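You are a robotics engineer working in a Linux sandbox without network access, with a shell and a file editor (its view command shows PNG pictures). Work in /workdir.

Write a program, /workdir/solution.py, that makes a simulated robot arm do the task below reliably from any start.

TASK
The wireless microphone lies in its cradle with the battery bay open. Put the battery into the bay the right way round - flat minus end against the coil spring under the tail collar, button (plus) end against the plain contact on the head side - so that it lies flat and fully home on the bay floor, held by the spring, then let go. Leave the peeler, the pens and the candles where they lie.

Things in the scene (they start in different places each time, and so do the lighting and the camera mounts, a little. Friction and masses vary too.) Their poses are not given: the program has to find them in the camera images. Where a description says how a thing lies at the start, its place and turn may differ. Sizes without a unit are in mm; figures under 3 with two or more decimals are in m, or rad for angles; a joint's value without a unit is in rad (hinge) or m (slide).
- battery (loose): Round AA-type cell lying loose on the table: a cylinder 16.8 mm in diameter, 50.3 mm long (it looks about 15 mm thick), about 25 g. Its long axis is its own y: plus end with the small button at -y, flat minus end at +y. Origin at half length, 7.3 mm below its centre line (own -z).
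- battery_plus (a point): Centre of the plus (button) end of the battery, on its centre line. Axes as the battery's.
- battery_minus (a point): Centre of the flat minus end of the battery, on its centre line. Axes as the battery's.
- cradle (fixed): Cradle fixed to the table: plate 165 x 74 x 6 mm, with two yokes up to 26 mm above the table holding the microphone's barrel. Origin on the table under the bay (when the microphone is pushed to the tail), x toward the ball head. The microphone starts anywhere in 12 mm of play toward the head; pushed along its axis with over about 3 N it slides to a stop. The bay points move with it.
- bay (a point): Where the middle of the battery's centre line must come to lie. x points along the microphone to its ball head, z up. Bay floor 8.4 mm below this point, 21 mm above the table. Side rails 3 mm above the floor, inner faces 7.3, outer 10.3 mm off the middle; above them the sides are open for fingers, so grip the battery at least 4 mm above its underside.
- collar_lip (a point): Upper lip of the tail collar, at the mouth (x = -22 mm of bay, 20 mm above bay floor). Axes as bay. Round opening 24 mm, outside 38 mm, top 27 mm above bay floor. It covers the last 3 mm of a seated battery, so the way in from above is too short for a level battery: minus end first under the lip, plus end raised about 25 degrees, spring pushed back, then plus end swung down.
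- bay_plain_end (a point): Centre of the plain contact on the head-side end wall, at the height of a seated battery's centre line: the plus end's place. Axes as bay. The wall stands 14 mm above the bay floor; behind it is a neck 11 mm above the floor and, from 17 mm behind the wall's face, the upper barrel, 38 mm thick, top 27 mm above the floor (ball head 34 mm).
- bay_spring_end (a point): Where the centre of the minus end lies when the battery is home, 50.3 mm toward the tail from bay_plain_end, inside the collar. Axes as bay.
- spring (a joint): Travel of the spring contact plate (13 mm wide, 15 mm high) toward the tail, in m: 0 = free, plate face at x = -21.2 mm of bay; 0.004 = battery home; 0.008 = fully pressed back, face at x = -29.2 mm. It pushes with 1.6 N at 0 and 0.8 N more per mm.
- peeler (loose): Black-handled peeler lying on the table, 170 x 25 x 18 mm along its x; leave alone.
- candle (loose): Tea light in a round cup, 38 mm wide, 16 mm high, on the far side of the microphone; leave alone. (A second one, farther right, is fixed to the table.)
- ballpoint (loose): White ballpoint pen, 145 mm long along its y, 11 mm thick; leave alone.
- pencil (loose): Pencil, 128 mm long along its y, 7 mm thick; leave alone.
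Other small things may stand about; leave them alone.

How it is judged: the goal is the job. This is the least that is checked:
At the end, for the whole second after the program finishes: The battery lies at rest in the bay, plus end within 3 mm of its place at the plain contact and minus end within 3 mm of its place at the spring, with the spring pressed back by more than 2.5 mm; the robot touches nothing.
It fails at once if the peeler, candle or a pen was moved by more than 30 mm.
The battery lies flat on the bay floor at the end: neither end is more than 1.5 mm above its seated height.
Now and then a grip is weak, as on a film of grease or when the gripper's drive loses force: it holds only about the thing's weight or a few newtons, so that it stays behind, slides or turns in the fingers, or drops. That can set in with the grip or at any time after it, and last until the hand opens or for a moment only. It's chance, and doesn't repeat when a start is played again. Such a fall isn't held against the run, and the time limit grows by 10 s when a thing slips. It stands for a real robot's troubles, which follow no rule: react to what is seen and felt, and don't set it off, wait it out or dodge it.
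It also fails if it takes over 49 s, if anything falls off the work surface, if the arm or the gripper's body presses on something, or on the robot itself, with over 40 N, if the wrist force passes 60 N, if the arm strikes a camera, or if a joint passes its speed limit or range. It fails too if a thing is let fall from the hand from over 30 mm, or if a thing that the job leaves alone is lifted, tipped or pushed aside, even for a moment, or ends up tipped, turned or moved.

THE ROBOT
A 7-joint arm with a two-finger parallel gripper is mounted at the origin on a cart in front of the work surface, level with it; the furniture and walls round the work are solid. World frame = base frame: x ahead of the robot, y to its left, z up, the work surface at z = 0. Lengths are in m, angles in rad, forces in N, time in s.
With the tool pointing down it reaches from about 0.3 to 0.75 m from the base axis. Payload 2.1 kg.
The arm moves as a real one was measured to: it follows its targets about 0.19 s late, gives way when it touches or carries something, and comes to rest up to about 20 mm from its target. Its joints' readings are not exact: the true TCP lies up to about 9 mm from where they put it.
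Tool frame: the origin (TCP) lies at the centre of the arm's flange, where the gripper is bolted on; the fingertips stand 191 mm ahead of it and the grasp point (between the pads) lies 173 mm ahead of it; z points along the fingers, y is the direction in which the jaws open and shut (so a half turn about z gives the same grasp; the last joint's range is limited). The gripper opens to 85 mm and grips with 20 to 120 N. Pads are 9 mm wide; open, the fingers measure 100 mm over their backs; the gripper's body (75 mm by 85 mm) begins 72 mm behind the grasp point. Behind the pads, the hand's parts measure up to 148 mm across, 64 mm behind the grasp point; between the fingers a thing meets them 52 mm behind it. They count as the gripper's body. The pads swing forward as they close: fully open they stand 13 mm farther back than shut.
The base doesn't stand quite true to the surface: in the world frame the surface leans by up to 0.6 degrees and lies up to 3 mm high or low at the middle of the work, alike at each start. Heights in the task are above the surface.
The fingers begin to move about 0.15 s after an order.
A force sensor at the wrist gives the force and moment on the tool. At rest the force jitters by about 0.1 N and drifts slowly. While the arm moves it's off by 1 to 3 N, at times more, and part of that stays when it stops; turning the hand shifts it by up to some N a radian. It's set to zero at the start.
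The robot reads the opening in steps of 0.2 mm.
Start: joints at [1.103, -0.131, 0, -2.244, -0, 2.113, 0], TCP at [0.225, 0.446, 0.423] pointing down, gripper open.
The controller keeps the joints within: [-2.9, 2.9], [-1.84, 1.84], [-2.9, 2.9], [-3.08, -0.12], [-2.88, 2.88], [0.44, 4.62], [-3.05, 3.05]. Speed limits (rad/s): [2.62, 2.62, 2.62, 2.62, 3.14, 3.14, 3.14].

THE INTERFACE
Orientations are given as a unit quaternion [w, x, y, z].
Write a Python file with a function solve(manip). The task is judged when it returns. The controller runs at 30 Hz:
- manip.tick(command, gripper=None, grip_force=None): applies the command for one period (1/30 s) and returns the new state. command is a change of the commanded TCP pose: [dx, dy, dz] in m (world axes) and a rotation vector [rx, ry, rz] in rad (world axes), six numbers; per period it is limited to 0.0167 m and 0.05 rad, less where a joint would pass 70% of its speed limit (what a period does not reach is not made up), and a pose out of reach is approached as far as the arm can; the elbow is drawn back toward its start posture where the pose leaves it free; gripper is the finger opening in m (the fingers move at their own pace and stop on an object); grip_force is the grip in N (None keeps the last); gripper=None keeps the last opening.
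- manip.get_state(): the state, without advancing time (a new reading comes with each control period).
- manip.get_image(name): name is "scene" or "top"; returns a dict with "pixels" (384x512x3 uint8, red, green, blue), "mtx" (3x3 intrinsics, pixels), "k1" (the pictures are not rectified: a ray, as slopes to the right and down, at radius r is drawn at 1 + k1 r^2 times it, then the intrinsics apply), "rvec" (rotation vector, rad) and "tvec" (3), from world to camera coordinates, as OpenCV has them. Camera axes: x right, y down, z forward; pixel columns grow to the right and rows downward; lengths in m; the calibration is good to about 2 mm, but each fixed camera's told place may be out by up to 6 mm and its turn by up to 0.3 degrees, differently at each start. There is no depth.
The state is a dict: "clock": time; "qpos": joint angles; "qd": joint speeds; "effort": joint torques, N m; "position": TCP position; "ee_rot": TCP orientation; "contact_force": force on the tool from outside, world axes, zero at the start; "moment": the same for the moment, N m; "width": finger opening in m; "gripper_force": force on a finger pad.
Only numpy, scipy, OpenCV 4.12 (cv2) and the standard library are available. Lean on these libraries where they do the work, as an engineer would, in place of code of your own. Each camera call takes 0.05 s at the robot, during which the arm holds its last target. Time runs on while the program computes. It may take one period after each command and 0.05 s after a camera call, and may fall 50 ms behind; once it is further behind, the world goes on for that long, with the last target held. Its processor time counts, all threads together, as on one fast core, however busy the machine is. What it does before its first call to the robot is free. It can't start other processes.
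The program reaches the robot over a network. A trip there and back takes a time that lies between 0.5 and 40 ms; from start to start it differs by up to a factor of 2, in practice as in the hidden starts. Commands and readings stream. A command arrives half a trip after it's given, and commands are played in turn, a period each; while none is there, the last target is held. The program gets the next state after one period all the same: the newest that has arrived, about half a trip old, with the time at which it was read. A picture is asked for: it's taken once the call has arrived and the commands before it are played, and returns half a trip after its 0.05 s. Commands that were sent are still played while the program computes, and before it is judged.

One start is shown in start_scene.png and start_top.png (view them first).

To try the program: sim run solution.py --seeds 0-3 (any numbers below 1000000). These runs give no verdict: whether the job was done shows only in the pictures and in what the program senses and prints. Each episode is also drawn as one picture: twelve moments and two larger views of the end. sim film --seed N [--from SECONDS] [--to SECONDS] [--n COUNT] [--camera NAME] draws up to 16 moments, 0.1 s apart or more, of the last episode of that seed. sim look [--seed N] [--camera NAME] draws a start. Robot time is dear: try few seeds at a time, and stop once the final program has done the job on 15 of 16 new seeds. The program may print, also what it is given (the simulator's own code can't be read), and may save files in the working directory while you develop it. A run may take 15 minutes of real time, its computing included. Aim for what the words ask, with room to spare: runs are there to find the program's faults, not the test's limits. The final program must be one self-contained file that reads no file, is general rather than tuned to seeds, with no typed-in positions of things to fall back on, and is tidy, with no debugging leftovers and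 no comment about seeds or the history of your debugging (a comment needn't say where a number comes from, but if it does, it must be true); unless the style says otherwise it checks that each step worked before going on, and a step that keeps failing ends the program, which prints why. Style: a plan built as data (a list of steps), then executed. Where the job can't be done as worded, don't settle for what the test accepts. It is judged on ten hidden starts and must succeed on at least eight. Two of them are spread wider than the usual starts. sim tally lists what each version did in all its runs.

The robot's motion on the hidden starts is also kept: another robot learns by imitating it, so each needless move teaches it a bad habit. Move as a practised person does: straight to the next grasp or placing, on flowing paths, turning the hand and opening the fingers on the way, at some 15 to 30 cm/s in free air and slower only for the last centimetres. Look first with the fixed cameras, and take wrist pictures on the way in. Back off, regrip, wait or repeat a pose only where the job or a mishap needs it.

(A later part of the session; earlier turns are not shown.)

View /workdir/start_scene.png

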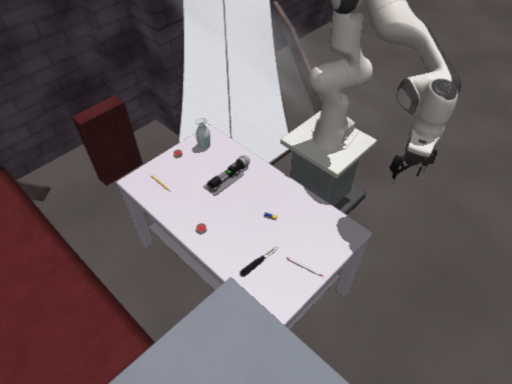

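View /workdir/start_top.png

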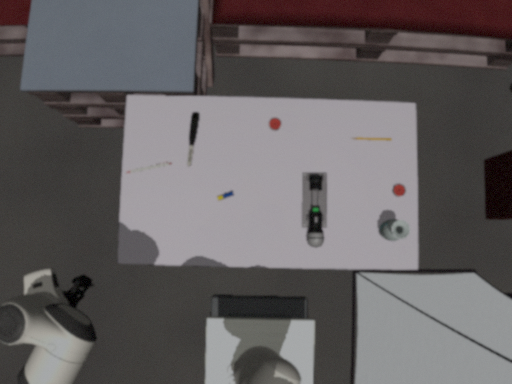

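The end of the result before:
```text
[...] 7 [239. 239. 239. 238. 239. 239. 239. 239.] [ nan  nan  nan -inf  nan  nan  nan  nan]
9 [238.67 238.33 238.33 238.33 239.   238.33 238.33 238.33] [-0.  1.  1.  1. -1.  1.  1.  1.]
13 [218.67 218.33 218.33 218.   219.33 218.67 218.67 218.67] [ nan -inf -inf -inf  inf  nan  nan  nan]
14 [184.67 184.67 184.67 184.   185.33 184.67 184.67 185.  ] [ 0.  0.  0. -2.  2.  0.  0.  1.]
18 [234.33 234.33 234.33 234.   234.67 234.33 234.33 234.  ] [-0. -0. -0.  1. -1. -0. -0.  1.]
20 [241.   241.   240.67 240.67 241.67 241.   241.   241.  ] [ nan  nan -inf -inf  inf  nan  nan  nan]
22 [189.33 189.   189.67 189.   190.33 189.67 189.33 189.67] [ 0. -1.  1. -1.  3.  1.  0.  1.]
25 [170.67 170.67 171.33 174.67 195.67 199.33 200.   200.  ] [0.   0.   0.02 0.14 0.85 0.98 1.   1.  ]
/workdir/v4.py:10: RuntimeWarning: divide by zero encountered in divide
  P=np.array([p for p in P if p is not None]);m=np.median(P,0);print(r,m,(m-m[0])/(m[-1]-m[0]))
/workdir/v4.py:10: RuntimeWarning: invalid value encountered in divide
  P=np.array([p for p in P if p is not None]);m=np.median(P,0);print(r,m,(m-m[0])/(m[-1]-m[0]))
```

```bash
cd /workdir && cat solution.py && cat full.py && cat opts.txt && sim tally | tail -30
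```

```text
"""Put the battery into the microphone's bay.

The fixed cameras find the battery and the microphone. Neither the cameras nor
the joint readings are true to better than several mm, so the hand is found in
the scene picture just above each target and the target is placed relative to
it. Heights come from touch, and the insertion is done under force control.

A hand pose is [x, y, z, yaw, pitch]: the point between the shut fingertips,
the heading of the tool's x axis, and the lean of the hand toward that heading.
"""
from collections import Counter, deque, namedtuple

import cv2
import numpy as np
from scipy.interpolate import RectBivariateSpline
from scipy.optimize import least_squares, minimize
from scipy.spatial.transform import Rotation

cv2.setNumThreads(1)

DT = 1 / 30
MM = 1e-3
UP = np.array([0.0, 0.0, 1.0])

# Battery and bay. The bay frame has x toward the microphone's head.
RADIUS, HALF_LENGTH = 8.4 * MM, 25.15 * MM
FLOOR = 21 * MM                 # bay floor above the table
PLATE = 6 * MM                  # the cradle's plate
WALL = 14 * MM                  # height of the end wall on the head side
SPRING_STOP = -29.2 * MM        # face of the spring plate at its stop
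SPRING_RETURN = 4 * MM          # from there to where the battery is home

# The surface as the arm's readings have it: height at the middle of the work, and slope.
WORK_MIDDLE, TABLE_HEIGHT, TABLE_SLOPE = np.array([.55, 0]), 5.5 * MM, np.array([.014, 0])

# Grasp.
TIP = 191 * MM                  # flange to fingertips
OPENING, NARROW_OPENING = 34 * MM, 26 * MM
TIP_SWING = 1.3 * MM            # fingertips stand this far back when at OPENING
WRIST_RANGE = 2.92              # what is used of the last joint's range, rad
PAD_WIDTH = 9 * MM
GRIP = np.array([1, 0, -2.5]) * MM      # fingertips from the battery's centre, in its axes
GRIP_FORCE, WEAK_FORCE = 80, 10
LOOSE_WIDTH = 15 * MM           # the soft pads hold lightly at this opening
HELD_WIDTH = (7 * MM, 19 * MM)

# Insertion.
ENTRY_X = -17 * MM              # the minus end's top edge comes down here
HOVER = 26 * MM                 # height above the floor from which the bay is aimed at
CLEAR = 70 * MM                 # the open hand rises this far off the battery
ENTRY_TILT, PUSH_TILT = np.radians(28), np.radians(23)
PUSH_FORCE, FLOOR_FORCE, SEAT_FORCE = 13.0, 3.5, 11.0

ATTEMPTS = 4                    # failures of one step that end the program


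class StepFailed(Exception):
    """A step's check did not pass, and nothing can be done about it."""


class Misplaced(StepFailed):
    """The battery is still held, but did not enter the bay properly."""


class Askew(StepFailed):
    """The battery is between the fingers, but not firmly or not as it was picked up."""


class Slipped(StepFailed):
    """The grip gave way with the battery resting in the bay."""


class NotHome(StepFailed):
    """The battery lies in the bay, but is not known to be down."""


class Lost(StepFailed):
    """The battery is not in the hand, and its place is not known."""


class FellIn(StepFailed):
    """The battery has dropped into the bay."""


def require(condition, reason, failure=StepFailed):
    if not condition:
        raise failure(reason)


def wrap(angle):
    return (angle + np.pi) % (2 * np.pi) - np.pi


def smoothstep(u):
    u = np.clip(u, 0, 1)
    return u * u * (3 - 2 * u)


def heading(yaw):
    return np.array([np.cos(yaw), np.sin(yaw), 0.0])


def bearing(vector):
    return np.arctan2(vector[1], vector[0])


def axes(yaw, tilt=0.0):
    """Frame whose x axis has this heading and is raised by tilt."""
    return Rotation.from_euler("yz", [-tilt, yaw]).as_matrix()


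def tool_axes(pose):
    return Rotation.from_euler("xyz", [np.pi, pose[4], pose[3]]).as_matrix()


# ---------------------------------------------------------------- the arm

def twist(to, frm):
    """Displacement and rotation vector between two (position, axes) frames."""
    return np.r_[to[0] - frm[0], Rotation.from_matrix(to[1] @ frm[1].T).as_rotvec()]


class Arm:
    """Follows hand poses closely by cancelling the soft arm's lag and friction."""

    DH = [(0, .333, 0), (0, 0, -1), (0, .316, 1), (.0825, 0, 1),
          (-.0825, .384, -1), (0, 0, 1), (.088, .107, 1)]   # a, d, quarter turns
    JOINT_STIFFNESS = np.diag([40, 30, 50, 25, 35, 25, 10.0])
    JOINT_DAMPING = np.diag([4, 6, 5, 5, 3, 2, 1.0])
    TOOL_STIFFNESS = np.diag([400.0] * 3 + [15.0] * 3)
    TOOL_DAMPING = np.diag([37.0] * 3 + [2.0] * 3)
    FRICTION = np.array([.85, 1.1, .95, .87, .72, .63, .49])
    INERTIA_LEAD = np.repeat([.011, .007], 3)
    SAG = 2.4                   # weight that the arm's own control leaves uncarried, N
    LAG = 4                     # periods from a command to the reading that shows it

    def __init__(self, manip):
        self.manip = manip
        self.read(manip.get_state())
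        self.command = self.flange
        self.pose = self.measured_pose(0.0)
        self.targets = deque([self.flange] * (self.LAG + 1), maxlen=self.LAG + 1)
        self.stride, self.velocity = np.zeros(5), np.zeros(6)
        self.friction, self.integral = np.zeros(7), np.zeros(7)
        self.forces = deque([np.zeros(3)], maxlen=5)
        self.force_zero = np.zeros(3)
        self.opening = None

    def read(self, state):
        self.state = state
        self.flange = (np.array(state["position"]),
                       Rotation.from_quat(state["ee_rot"], scalar_first=True).as_matrix())
        self.tip = self.flange[0] + TIP * self.flange[1][:, 2]

    def measured_pose(self, near_yaw):
        x = self.flange[1][:, 0]
        yaw = near_yaw + wrap(bearing(x) - near_yaw)
        return np.r_[self.tip, yaw, -np.arcsin(x[2])]

    @property
    def force(self):
        """Force on the hand since the last tare."""
        return self.state["contact_force"] - self.force_zero

    def tare(self):
        self.force_zero = np.mean(self.forces, axis=0)

    def jacobian(self):
        frame, joints = np.eye(4), []
        for (a, d, quarter), q in zip(self.DH, self.state["qpos"]):
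            c, s, ca, sa = np.cos(q), np.sin(q), 1 - abs(quarter), quarter
            frame = frame @ [[c, -s, 0, a], [s * ca, c * ca, -sa, -d * sa],
                             [s * sa, c * sa, ca, d * ca], [0, 0, 0, 1]]
            joints.append(frame[:3, 2:])
        axis, origin = np.moveaxis(joints, 2, 0)
        return np.vstack([np.cross(axis, frame[:3, 3] - origin).T, axis.T])

    def step(self, pose, push=None, at=None):
        """One period toward pose. With push, the hand exerts that force at the
        point `at`, and only its orientation is held by feedback."""
        self.stride, self.pose = pose - self.pose, np.array(pose, float)
        rot = tool_axes(pose)
        target = (self.pose[:3] - TIP * rot[:, 2], rot)
        velocity = twist(target, self.targets[-1]) / DT
        acceleration = (velocity - self.velocity) / DT
        self.velocity = velocity
        self.targets.append(target)

        jac = self.jacobian()
        inverse = np.linalg.pinv(jac)
        stiffness = self.JOINT_STIFFNESS + jac.T @ self.TOOL_STIFFNESS @ jac
        damping = self.JOINT_DAMPING + jac.T @ self.TOOL_DAMPING @ jac
        error = twist(self.targets[0], self.flange)
        torque = jac.T @ np.r_[self.SAG * UP, 0, 0, 0]
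        if push is not None:
            lever = at - self.flange[0]
            error[:3] = np.cross(lever, error[3:])
            torque += jac.T @ np.r_[push, np.cross(lever, push)]

        rate, joint_error = inverse @ velocity, inverse @ error
        elbow_drift = self.state["qd"] - inverse @ jac @ self.state["qd"]
        sliding = np.tanh((rate + elbow_drift + 7 * joint_error) / .012)
        self.friction += .5 * (self.FRICTION * sliding - self.friction)
        self.integral += .8 * DT * stiffness @ joint_error / (1 + rate @ rate / .15 ** 2)
        self.integral = np.clip(self.integral, -2, 2)
        torque += .88 * damping @ rate + self.friction + self.integral
        lead = (jac @ np.linalg.solve(stiffness, torque) + .3 * error
                + self.INERTIA_LEAD * np.clip(acceleration, -1.5, 1.5))

        wanted = (target[0] + lead[:3], Rotation.from_rotvec(lead[3:]).as_matrix() @ rot)
        change = twist(wanted, self.command)
        change[:3] /= max(1, np.linalg.norm(change[:3]) / .016)
        change[3:] /= max(1, np.linalg.norm(change[3:]) / .049)
        self.command = (self.command[0] + change[:3],
                        Rotation.from_rotvec(change[3:]).as_matrix() @ self.command[1])
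        self.read(self.manip.tick(change, self.opening, GRIP_FORCE))
        self.forces.append(np.array(self.state["contact_force"]))

    def path(self, goal, rise=0.0, drop=0.0, speed=0.28, end_speed=0.0):
        """Poses, one per period, on a curve that leaves upward by `rise` and
        comes down on the goal from `drop` above it."""
        start, goal = self.pose, np.asarray(goal, float)
        u = np.linspace(0, 1, 200)[:, None]
        curve = ((1 - u) ** 3 * start[:3] + 3 * u * (1 - u) ** 2 * (start[:3] + rise * UP)
                 + 3 * u ** 2 * (1 - u) * (goal[:3] + drop * UP) + u ** 3 * goal[:3])
        along = np.r_[0, np.cumsum(np.linalg.norm(np.diff(curve, axis=0), axis=1) + 1e-9)]
        wrist_turn = goal[3] - start[3] - (bearing(goal) - bearing(start))
        cruise = max(along[-1] / speed, np.linalg.norm(goal[3:] - start[3:]) / 1.3,
                     abs(wrist_turn) / 1.55)
        ramp = np.clip(cruise, .2, .55)
        duration = max(cruise, ramp) + ramp
        t = np.arange(DT / 2, duration, DT)
        pace = smoothstep(np.minimum(t, duration - t) / ramp)
        pace += (t > duration / 2) * (1 - pace) * end_speed * (duration - ramp) / along[-1]
        done = np.cumsum(pace) / pace.sum()
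        points = [np.interp(done * along[-1], along, column) for column in curve.T]
        return np.column_stack([*points, start[3:] + np.outer(done, goal[3:] - start[3:])])

    def move(self, goal, **shape):
        for pose in self.path(goal, **shape):
            self.step(pose)

    def hold(self, until, seconds):
        """Hold the pose until a condition is met; say whether it was."""
        for _ in range(round(seconds / DT)):
            if until():
                return True
            self.step(self.pose)
        return until()

    def brake(self):
        stride = self.stride
        for share in np.linspace(1, 0, 8)[1:]:
            self.step(self.pose + share * stride)

    def touch_down(self, goal, above, below, slant=UP):
        """Go down to goal, slowly and along `slant` from `above` it, until the
        hand is stopped. Say whether it was, no more than `below` past the goal."""
        speed, lift = .022, np.r_[slant, 0, 0]
        self.tare()
        for pose in self.path(goal + above * lift, drop=.012, speed=.1, end_speed=speed):
            self.step(pose)
            if self.force[2] > 7:
                return True
        heights = deque([self.tip[2]], maxlen=3)
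        while self.tip[2] > goal[2] - below and self.pose[2] > goal[2] - below - .015:
            self.step(self.pose - speed * DT * lift)
            heights.append(self.tip[2])
            if self.force[2] > 2.5 and heights[0] - heights[-1] < .8 * speed * DT:
                return True
        return False

    def give_way(self):
        """Take the place where the hand has come to stand as its target."""
        shift = self.tip - self.pose[:3]
        self.pose[:3] = self.tip
        last = (self.targets[-1][0] + shift, self.targets[-1][1])
        self.targets.extend([last] * len(self.targets))
        self.stride, self.velocity = np.zeros(5), np.zeros(6)


# ------------------------------------------------- solid models, drawn in mm
# A model is a list of (material, corner points of a convex solid), far to near.

CIRCLE = np.array([heading(a)[:2] for a in np.linspace(0, 2 * np.pi, 16, endpoint=False)])


def rod(*rings, y=0.0, z=0.0):
    """Round solid along x through rings of (x, radius)."""
    return np.vstack([np.c_[np.full(len(CIRCLE), x), r * CIRCLE + [y, z]] for x, r in rings])


def post(*rings):
    """Round solid along z through rings of (z, radius)."""
    return rod(*rings)[:, ::-1]


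def box(xs, ys, zs):
    return np.array([[x, y, z] for x in xs for y in ys for z in zs], float)


def placed(model, origin, rot):
    return [(material, points * MM @ rot.T + origin) for material, points in model]


def microphone_model(slide):
    """Microphone and cradle as seen from the tail side; origin on the table under the bay."""
    plate, yoke, black, green, ball, metal = range(1, 7)
    cradle = [(plate, box((-71, 94), (-37, 37), (0, 6)))]
    cradle += [(yoke, box((x - 7.7, x + 7.7), (-24, 24), (6, 16))) for x in (-53.7, 66.1)]
    arc = np.linspace(-.67, np.pi / 2, 7)
    return [(material, points - [slide, 0, 0]) for material, points in cradle] + [
        (ball, rod(*zip(117.8 + 27.4 * np.sin(arc), 27.4 * np.cos(arc)), z=29)),
        (black, rod((86.9, 18.2), (100.8, 24), z=29)),
        (black, rod((42, 18.2), (86.9, 18.2), z=29)),
        (metal, box((55.7, 72.4), (-4.1, 4.1), (48, 49))),
        (black, box((25.2, 42.2), (-11.9, 11.9), (8.3, 32))),
        (green, box((28.3, 39.2), (-8.9, 8.9), (32, 32.5))),
        (yoke, box((-22, 25.2), (-9.7, 9.7), (6, 22))),
        (metal, box((-22, 25.2), (-9.7, 9.7), (22, 23))),
        (black, rod((-65, 17.6), (-22, 18), z=29))]


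def battery_model(view, centre, rot):
    """The sleeve, x toward the plus end: yellow at the flat end, blue at the button."""
    parts = [(1, rod((-25, 7), (-8.5, 7))), (2, rod((-8.5, 7), (23.5, 7)))]
    plus_is_nearer = (view.origin - centre) @ rot[:, 0] > 0
    return placed(parts if plus_is_nearer else parts[::-1], centre, rot)


def as_mask(model):
    """The same solids, only hiding what lies behind them."""
    return [(0, points) for _, points in model]


def neck_and_collar(bay, yaw):
    """The parts of the microphone that matter among a battery's colours:
    the green patch behind it and the collar in front of it."""
    *_, (_, patch), _, _, collar = microphone_model(0)
    return [placed(model, bay - (FLOOR + RADIUS) * UP, axes(yaw))
            for model in ([(3, patch)], as_mask([collar]))]


def finger_model(width, side):
    inner = side * width / MM / 2
    return [(1, box((-4.5, 4.5), (inner, inner + side * 7), (170, 191))),
            (1, box((-9, 9), (inner, inner + side * 12), (135, 173)))]


def gripper_model(width):
    """The gripper's black body and linkage, in the tool frame."""
    def link(*pins):
        return np.vstack([rod((-half, r), (half, r), y=y, z=z) for y, z, r, half in pins])

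    swing = width / MM / 2 - 5.7
    y, z = 13.2 + swing, 71.9 + np.sqrt(57.5 ** 2 - swing ** 2)
    knuckle, drive = np.array([y + 17.6, z - 4.1]), np.array([30.6, 66.9])
    dy, dz = knuckle - drive
    span = np.hypot(dy, dz)
    crank = np.arctan2(dz, dy) - np.arccos((span ** 2 + 31.7 ** 2 - 47.7 ** 2) / (2 * span * 31.7))
< truncated lines 361-811 >
...'s rails, and close."""
        arm = self.arm
        centre = self.locate(self.battery_pixel, self.battery_height)
        goal = self.hand_for(centre, self.battery_yaw, 0)
        goal[2] = centre[2] - RADIUS + PAD_WIDTH / 2 * np.sin(self.lean) - TIP_SWING
        require(arm.touch_down(goal, .008, .014), "the table was not felt", Lost)
        higher = arm.tip[2] - goal[2]
        require(higher < .009, "the fingers came down on something", Lost)
        if not (self.table_felt and higher > .0035):    # else a finger is on the cradle's plate
            self.table += higher
        self.table_felt, self.backed_out = True, False
        arm.give_way()
        centre = self.locate(self.battery_pixel, self.battery_height)
        goal = self.hand_for(centre, self.battery_yaw, 0)
        arm.move(np.r_[arm.tip[:2], max(goal[2], arm.tip[2] + 1.5 * MM), goal[3:]])
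        arm.hold(lambda: arm.tip[2] > goal[2] - 2.5 * MM, .5)
        self.close_fingers(Lost)
        self.grip = (arm.tip - centre) @ axes(self.battery_yaw) * [1, 0, 1]
        self.lean = self.sense * arm.measured_pose(0)[4]

    def carry(self):
        self.bay = self.locate(self.bay_pixel, FLOOR + RADIUS)
        goal, _ = self.in_bay(ENTRY_X, ENTRY_TILT, HOVER)
        for pose in self.arm.path(goal, rise=.08, drop=.045):
            self.arm.step(pose)
            require(self.holding(), "the battery dropped", Lost)
            require(self.gripping(), "the grip went weak", Askew)

    def aim(self):
        """Place the bay relative to the battery as it now sits in the hand."""
        arm, view = self.arm, self.look()
        require(self.holding(), "the battery dropped", Lost)
        pose = arm.measured_pose(self.bay_yaw)
        rot = axes(pose[3] + (self.sense < 0) * np.pi, self.lean - self.sense * pose[4])
        bay = self.locate(self.bay_pixel, FLOOR + RADIUS)
        shift, slid, share = fit_held_battery(view, arm, arm.tip - rot @ self.grip, rot,
                                              bay, self.bay_yaw)
        require(share > .3, "the battery is not seen where it was gripped", Askew)
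        self.shift, self.grip = shift, self.grip - [slid, 0, 0]
        self.bay = self.locate(self.bay_pixel, FLOOR + RADIUS)

    def lower(self):
        """The bay lies on a known line of sight, at a height that is less sure;
        slanting down as that line does keeps the battery between the rails."""
        arm, side = self.arm, axes(self.bay_yaw)[:, 1]
        goal, _ = self.in_bay(ENTRY_X, ENTRY_TILT)
        sight = self.scene.ray(self.bay_pixel)
        felt = arm.touch_down(goal, .005, .006, UP + side * (sight @ side) / sight[2])
        require(felt and self.holding(), "the bay floor was not felt", Slipped)
        require(arm.tip[2] < goal[2] + .006, "the battery came down beside the bay", Misplaced)
        self.bay = self.scene.point_at(self.bay_pixel, self.bay[2] + arm.tip[2] - goal[2])
        self.start_pressing(ENTRY_X, ENTRY_TILT)

    def push(self):
        """Slide the minus end under the lip until microphone and spring are at their stops."""
        edge, tilt = self.entry
        self.stop, self.tilt = SPRING_STOP - self.play, min(tilt, PUSH_TILT)
        for u in np.linspace(0, 1, 27):
            s = smoothstep(u)
            along = 3 * smoothstep(3 * u) + (PUSH_FORCE - 3) * smoothstep(2 * u - 1)
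            self.press(edge + s * (self.stop - edge), tilt + s * (self.tilt - tilt),
                       along, FLOOR_FORCE, regulate=(0, 1, 1))
        firm = 0
        for _ in range(45):
            self.press(self.stop, self.tilt, PUSH_FORCE, FLOOR_FORCE)
            require(self.off[0] > -.011, "the battery slid in the fingers", Slipped)
            firm = firm + 1 if self.arm.force @ heading(self.bay_yaw) > PUSH_FORCE - 2 else 0
            if firm > 2:
                require(self.off[0] < .0035, "the battery caught on the collar", Misplaced)
                self.off_at_stop = self.off[0]
                return
        raise Slipped("the spring's stop was not felt")

    def swing(self):
        for u in np.linspace(0, 1, 10 + round(50 * self.tilt)):
            self.press(self.stop, self.tilt * (1 - smoothstep(u)), PUSH_FORCE, FLOOR_FORCE)
            slid = self.off_at_stop - self.off[0]
            require(slid < .005, "the battery slid in the fingers", Slipped)

    def seat(self):
        """Press down with a light grip, so that the battery levels itself, and
        let the spring carry it to the plain contact."""
        self.arm.opening = LOOSE_WIDTH
        for u in np.linspace(0, 1, 18):
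            back, down = smoothstep(1.8 * u), smoothstep(1.8 * u - .5)
            self.trim[0] *= .85
            self.press(self.stop + SPRING_RETURN * back, 0, PUSH_FORCE + back * (2 - PUSH_FORCE),
                       FLOOR_FORCE + down * (SEAT_FORCE - FLOOR_FORCE), (0, 1, 1), share=back)
        require(self.off[2] < .004, "the battery did not go down to the floor", Slipped)
        for u in np.linspace(1, 0, 6):
            self.trim *= .7
            self.press(self.stop + SPRING_RETURN, 0, 2 * u, SEAT_FORCE * u, (0, 0, 0), share=1)
        self.pressed_home = True

    def release(self):
        arm = self.arm
        self.bay = self.bay + self.off[1] * axes(self.bay_yaw)[:, 1]    # as the rails have shown
        self.shift = self.shift + self.bay_pixel - self.scene.project(self.bay)
        self.off = np.zeros(3)
        arm.give_way()
        self.open_fingers()
        arm.move(arm.pose + [0, 0, CLEAR, 0, 0], speed=.2)

    def verify(self):
        slid, self.tilt, share = fit_battery_in_bay(self.look(), self.bay, self.bay_yaw, self.play)
        pressed_home, self.pressed_home = self.pressed_home, False
        require(share > .3, "the battery is not seen in the bay", Lost)
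        self.bay, self.play = self.bay - slid * heading(self.bay_yaw), self.play - slid
        self.bay_pixel = self.scene.project(self.bay)
        require(self.tilt < np.radians(15), "the plus end is still up", NotHome)
        require(pressed_home, "the battery has not been pressed home", NotHome)

    # The steps of the remedies.

    def back_out(self):
        """Withdraw to the aiming pose. A second miss means the battery is not held as thought."""
        arm = self.arm
        arm.give_way()
        entry, _ = self.in_bay(ENTRY_X, ENTRY_TILT)
        back = max(0, (entry[:3] - arm.tip) @ heading(self.bay_yaw))
        arm.move(arm.pose + np.r_[back * heading(self.bay_yaw), 0, 0], speed=.06)
        arm.move(self.in_bay(ENTRY_X, ENTRY_TILT, HOVER)[0], rise=.01, speed=.1)
        require(self.holding(), "the battery dropped", Lost)
        again, self.backed_out, self.off = self.backed_out, True, np.zeros(3)
        require(not again, "the battery has turned in the fingers", Askew)

    def put_down(self):
        """Lay the battery where it was picked up."""
        arm = self.arm
        arm.brake()
        centre = self.locate(self.battery_pixel, self.battery_height)
        goal = self.hand_for(centre, self.battery_yaw, 0)
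        height, away = min(.04, arm.pose[2] - goal[2]), np.linalg.norm(goal[:2] - arm.pose[:2])
        arch = min(.04, away / 2)
        for pose in arm.path(goal + [0, 0, height, 0, 0], rise=arch, drop=arch):
            require(self.holding(), "the battery dropped", Lost)
            arm.step(pose)
        require(arm.touch_down(goal, .6 * height, .008), "the table was not felt", Lost)
        arm.give_way()

    def regrasp(self):
        arm = self.arm
        if self.tilt < np.radians(13):      # small tilts are read about 3 degrees high
            self.tilt = max(0.0, self.tilt - np.radians(3))
        edge = resting_edge(self.tilt)
        self.grip, self.lean = GRIP, self.planned_lean
        goal, _ = self.in_bay(edge, self.tilt)
        arm.tare()
        for pose in arm.path(goal, drop=.03, speed=.1):
            arm.step(pose)
            require(arm.force[2] < 9, "the fingers came down on something", Slipped)
        arm.hold(lambda: np.linalg.norm(arm.tip - goal[:3]) < 1.2 * MM, .7)
        arm.tare()
        self.close_fingers(Slipped)
        self.start_pressing(edge, self.tilt)

    def clear_view(self):
        arm = self.arm
        arm.brake()
        self.open_fingers()
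        if arm.pose[2] < .08:
            arm.move(np.r_[arm.pose[:2], .09, arm.pose[3:]])

    def find_again(self):
        scene, spots = self.wait_until_still(self.look)
        if spots:
            centre, yaw = fit_lying_battery(scene, spots, self.table + RADIUS)
            pixel = scene.project(centre)
            sight = [scene.point_at(pixel, z) for z in (centre[2], self.bay[2], .06)]
            if not any(self.beside_microphone(point, .045) for point in sight):
                return self.note_battery(centre, yaw)
        # Only the top camera can tell in the bay from behind it, so the arm steps aside.
        arm = self.arm
        turn = max(bearing(self.bay), 0) + .7
        wrist_turn = turn - bearing(arm.pose)
        arm.move(np.r_[.45 * heading(turn)[:2], .15, arm.pose[3] + wrist_turn, 0], rise=.05)
        top, spots = self.wait_until_still(lambda: View(self.manip, "top"))
        require(spots, "the battery is nowhere to be seen")
        centre, yaw = fit_lying_battery(top, spots, RADIUS)
        origin, _, _ = fit_microphone(top, self.patch_from_top, self.bay_yaw)
        along, aside, _ = (centre - origin) @ axes(self.bay_yaw)
        right_way_round = np.cos(yaw - self.bay_yaw) > .95
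        if abs(aside) < .009 and abs(along) < .03 and right_way_round:
            raise FellIn("it lies in the bay")
        require(not (abs(aside) < .018 and -.07 < along < .145), "it lies on the microphone")
        height = RADIUS + PLATE * (abs(aside) < .037 and -.075 < along < .09)
        bay = self.locate(self.bay_pixel, FLOOR + RADIUS)
        centre = bay + axes(self.bay_yaw) @ [along, aside, height - FLOOR - RADIUS]
        self.note_battery(centre, yaw, height)

    def return_to_bay(self):
        self.grip, self.lean = GRIP, self.planned_lean
        self.arm.move(self.in_bay(resting_edge(0), 0, CLEAR)[0], drop=.03)
        self.shift = register_hand(self.look(), self.arm, 1.5)
        self.bay = self.locate(self.bay_pixel, FLOOR + RADIUS)


FETCH = [Step("reach for the battery", Job.reach),
         Step("grasp it", Job.grasp),
         Step("carry it over the bay", Job.carry)]
ENTER = [Step("aim at the bay", Job.aim),
         Step("lower the minus end to the floor", Job.lower)]
SEAT = [Step("push the spring back", Job.push),
        Step("swing the plus end down", Job.swing),
        Step("press the battery home", Job.seat)]
CHECK = [Step("see that the battery is home", Job.verify)]
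FINISH = [Step("let go", Job.release)] + CHECK
SEARCH = [Step("clear the view", Job.clear_view),
          Step("find the battery on the table", Job.find_again)]

PLAN = [Step("find the microphone and the battery", Job.survey)] + FETCH + ENTER + SEAT + FINISH

# What takes the place of the rest of the plan after each kind of failure.
REMEDIES = {
    Misplaced: [Step("back out of the bay", Job.back_out)] + ENTER + SEAT + FINISH,
    Askew: [Step("put the battery down", Job.put_down)] + SEARCH + FETCH + ENTER + SEAT + FINISH,
    Slipped: FINISH,
    NotHome: [Step("take hold of the battery in the bay", Job.regrasp)] + SEAT + FINISH,
    Lost: SEARCH + FETCH + ENTER + SEAT + FINISH,
    FellIn: [Step("return to the bay", Job.return_to_bay)] + CHECK,
}


def solve(manip):
    job, steps, failures = Job(manip), deque(PLAN), Counter()
    while steps:
        step = steps.popleft()
        try:
            step.action(job)
        except StepFailed as failure:
            print(f"could not {step.name}: {failure}")
            failures[step.name] += 1
            if type(failure) not in REMEDIES or failures[step.name] >= ATTEMPTS:
                print("giving up")
                return
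            steps = deque(REMEDIES[type(failure)])
    print("the battery is home")
from ov import *
import glob,itertools,types
from multiprocessing import Pool
np.set_printoptions(precision=1,floatmode='fixed',sign=' ',linewidth=250)
D=[]
for r in range(1,len(glob.glob('data/r*.pkl'))):
    if r in(10,11,17,19):continue
    d=pickle.load(open(f'data/r{r}.pkl','rb'));sn=d['snaps'];ims=[e for e in d['ims'] if e['step']=='aim'];k=0;pend=[]
    for i,s in enumerate(sn):
        if s[0]=='grasp':pend=[]
        if s[0]!='aim':continue
        pend.append((ims[k],sn[i-1][3]));k+=1
        if [x[0] for x in sn[i+1:i+5]]==['lower','push','swing','seat']:
            l=sn[i+1][3];B=S.axes(l['bay_yaw']);e=[x for x in d['log'] if x[0]=='push' and x[2]['clock']<=sn[i+2][1]+1e-6][-1]
            truth=l['bay']+B@((sn[i+2][2]-e[1][:3])@B*[1,1,0])
            for im,J in pend:D.append((r,d['ims'][0],d['ims'][1],im,J,truth+B[:,0]*(s[3]['grip'][0]-J['grip'][0])*.92-B[:,0]*l.get('play',l.get('slide'))))
src=open('solution.py').read()
def ev(subs):
    t=src
    for a,b in subs:assert a in t,a;t=t.replace(a,b)
    T=types.ModuleType('t');exec(t,T.__dict__);o=[];c=[]
    for r,top,sc,e,J,truth in D:
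        v=T.View(M(sc),'scene');org,yaw,play=T.fit_microphone(v,*T.spot_microphone(T.View(M(top),'top')));bp=v.project(org+[0,0,.0294])
        v=T.View(M(e),'scene');v.shift=J['shift'];a=T.Arm(M(e));pose=a.measured_pose(J['bay_yaw']);rot=T.axes(pose[3]+(J['sense']<0)*np.pi,J['lean']-J['sense']*pose[4])
        shift,slid,share=T.fit_held_battery(v,a,a.tip-rot@J['grip'],rot,v.point_at(bp,truth[2]),J['bay_yaw']);v.shift=shift
        o.append(((truth-v.point_at(bp,truth[2]))@T.axes(J['bay_yaw']))[:2]*1e3+[slid*.92e3+play*1e3,0])
    o=np.array(o);return f"{[b[-28:] for a,b in subs]}\n   mean{o.mean(0)} sd{o.std(0).round(2)} {o[:,1].std():.2f} {o[:,1]}"
if __name__=='__main__':
    print([d[0] for d in D])
    mic=lambda g:("seen = detail(view.crop(pixel, 36))",f"seen = detail(200*(view.crop(pixel, 36)/200)**{g}/{g**.5})")
    hand=lambda g,er:[("np.sqrt(view.crop(pixel, half + reach).mean(axis=2))",f"(view.crop(pixel, half + reach).mean(axis=2)/150)**{g}*{6/g:.1f}"),("black ** 3",f"black ** {er}")]
    V=[[]]+[[mic(g)] for g in(.5,1.5,2.2)]+[hand(g,er) for g in(1,2.2) for er in(1,2,3)]+[[('"scene": .6',f'"scene": {s}')] for s in(.45,.8)]
    for r in Pool(4).map(ev,V):print(r)
{}
version 1, grab.py: 1 runs, on seeds 0; peak wrist force 0 N, highest fall 0 mm, largest shift of a thing to be left alone 0 mm
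version 2, ex1.py: 1 runs, on seeds 0; peak wrist force 6 N, highest fall 0 mm, largest shift of a thing to be left alone 0 mm
version 3, grab.py: 12 runs, on seeds 2-13; peak wrist force 0 N, highest fall 0 mm, largest shift of a thing to be left alone 0 mm
version 4, dev.py: 2 runs, on seeds 0; peak wrist force 16 N, highest fall 0 mm, largest shift of a thing to be left alone 0 mm
version 5, dev.py: 24 runs, on seeds 1-16,20-25; peak wrist force 24 N, highest fall 46 mm, largest shift of a thing to be left alone 0 mm
The program as it stands hasn't run.
```

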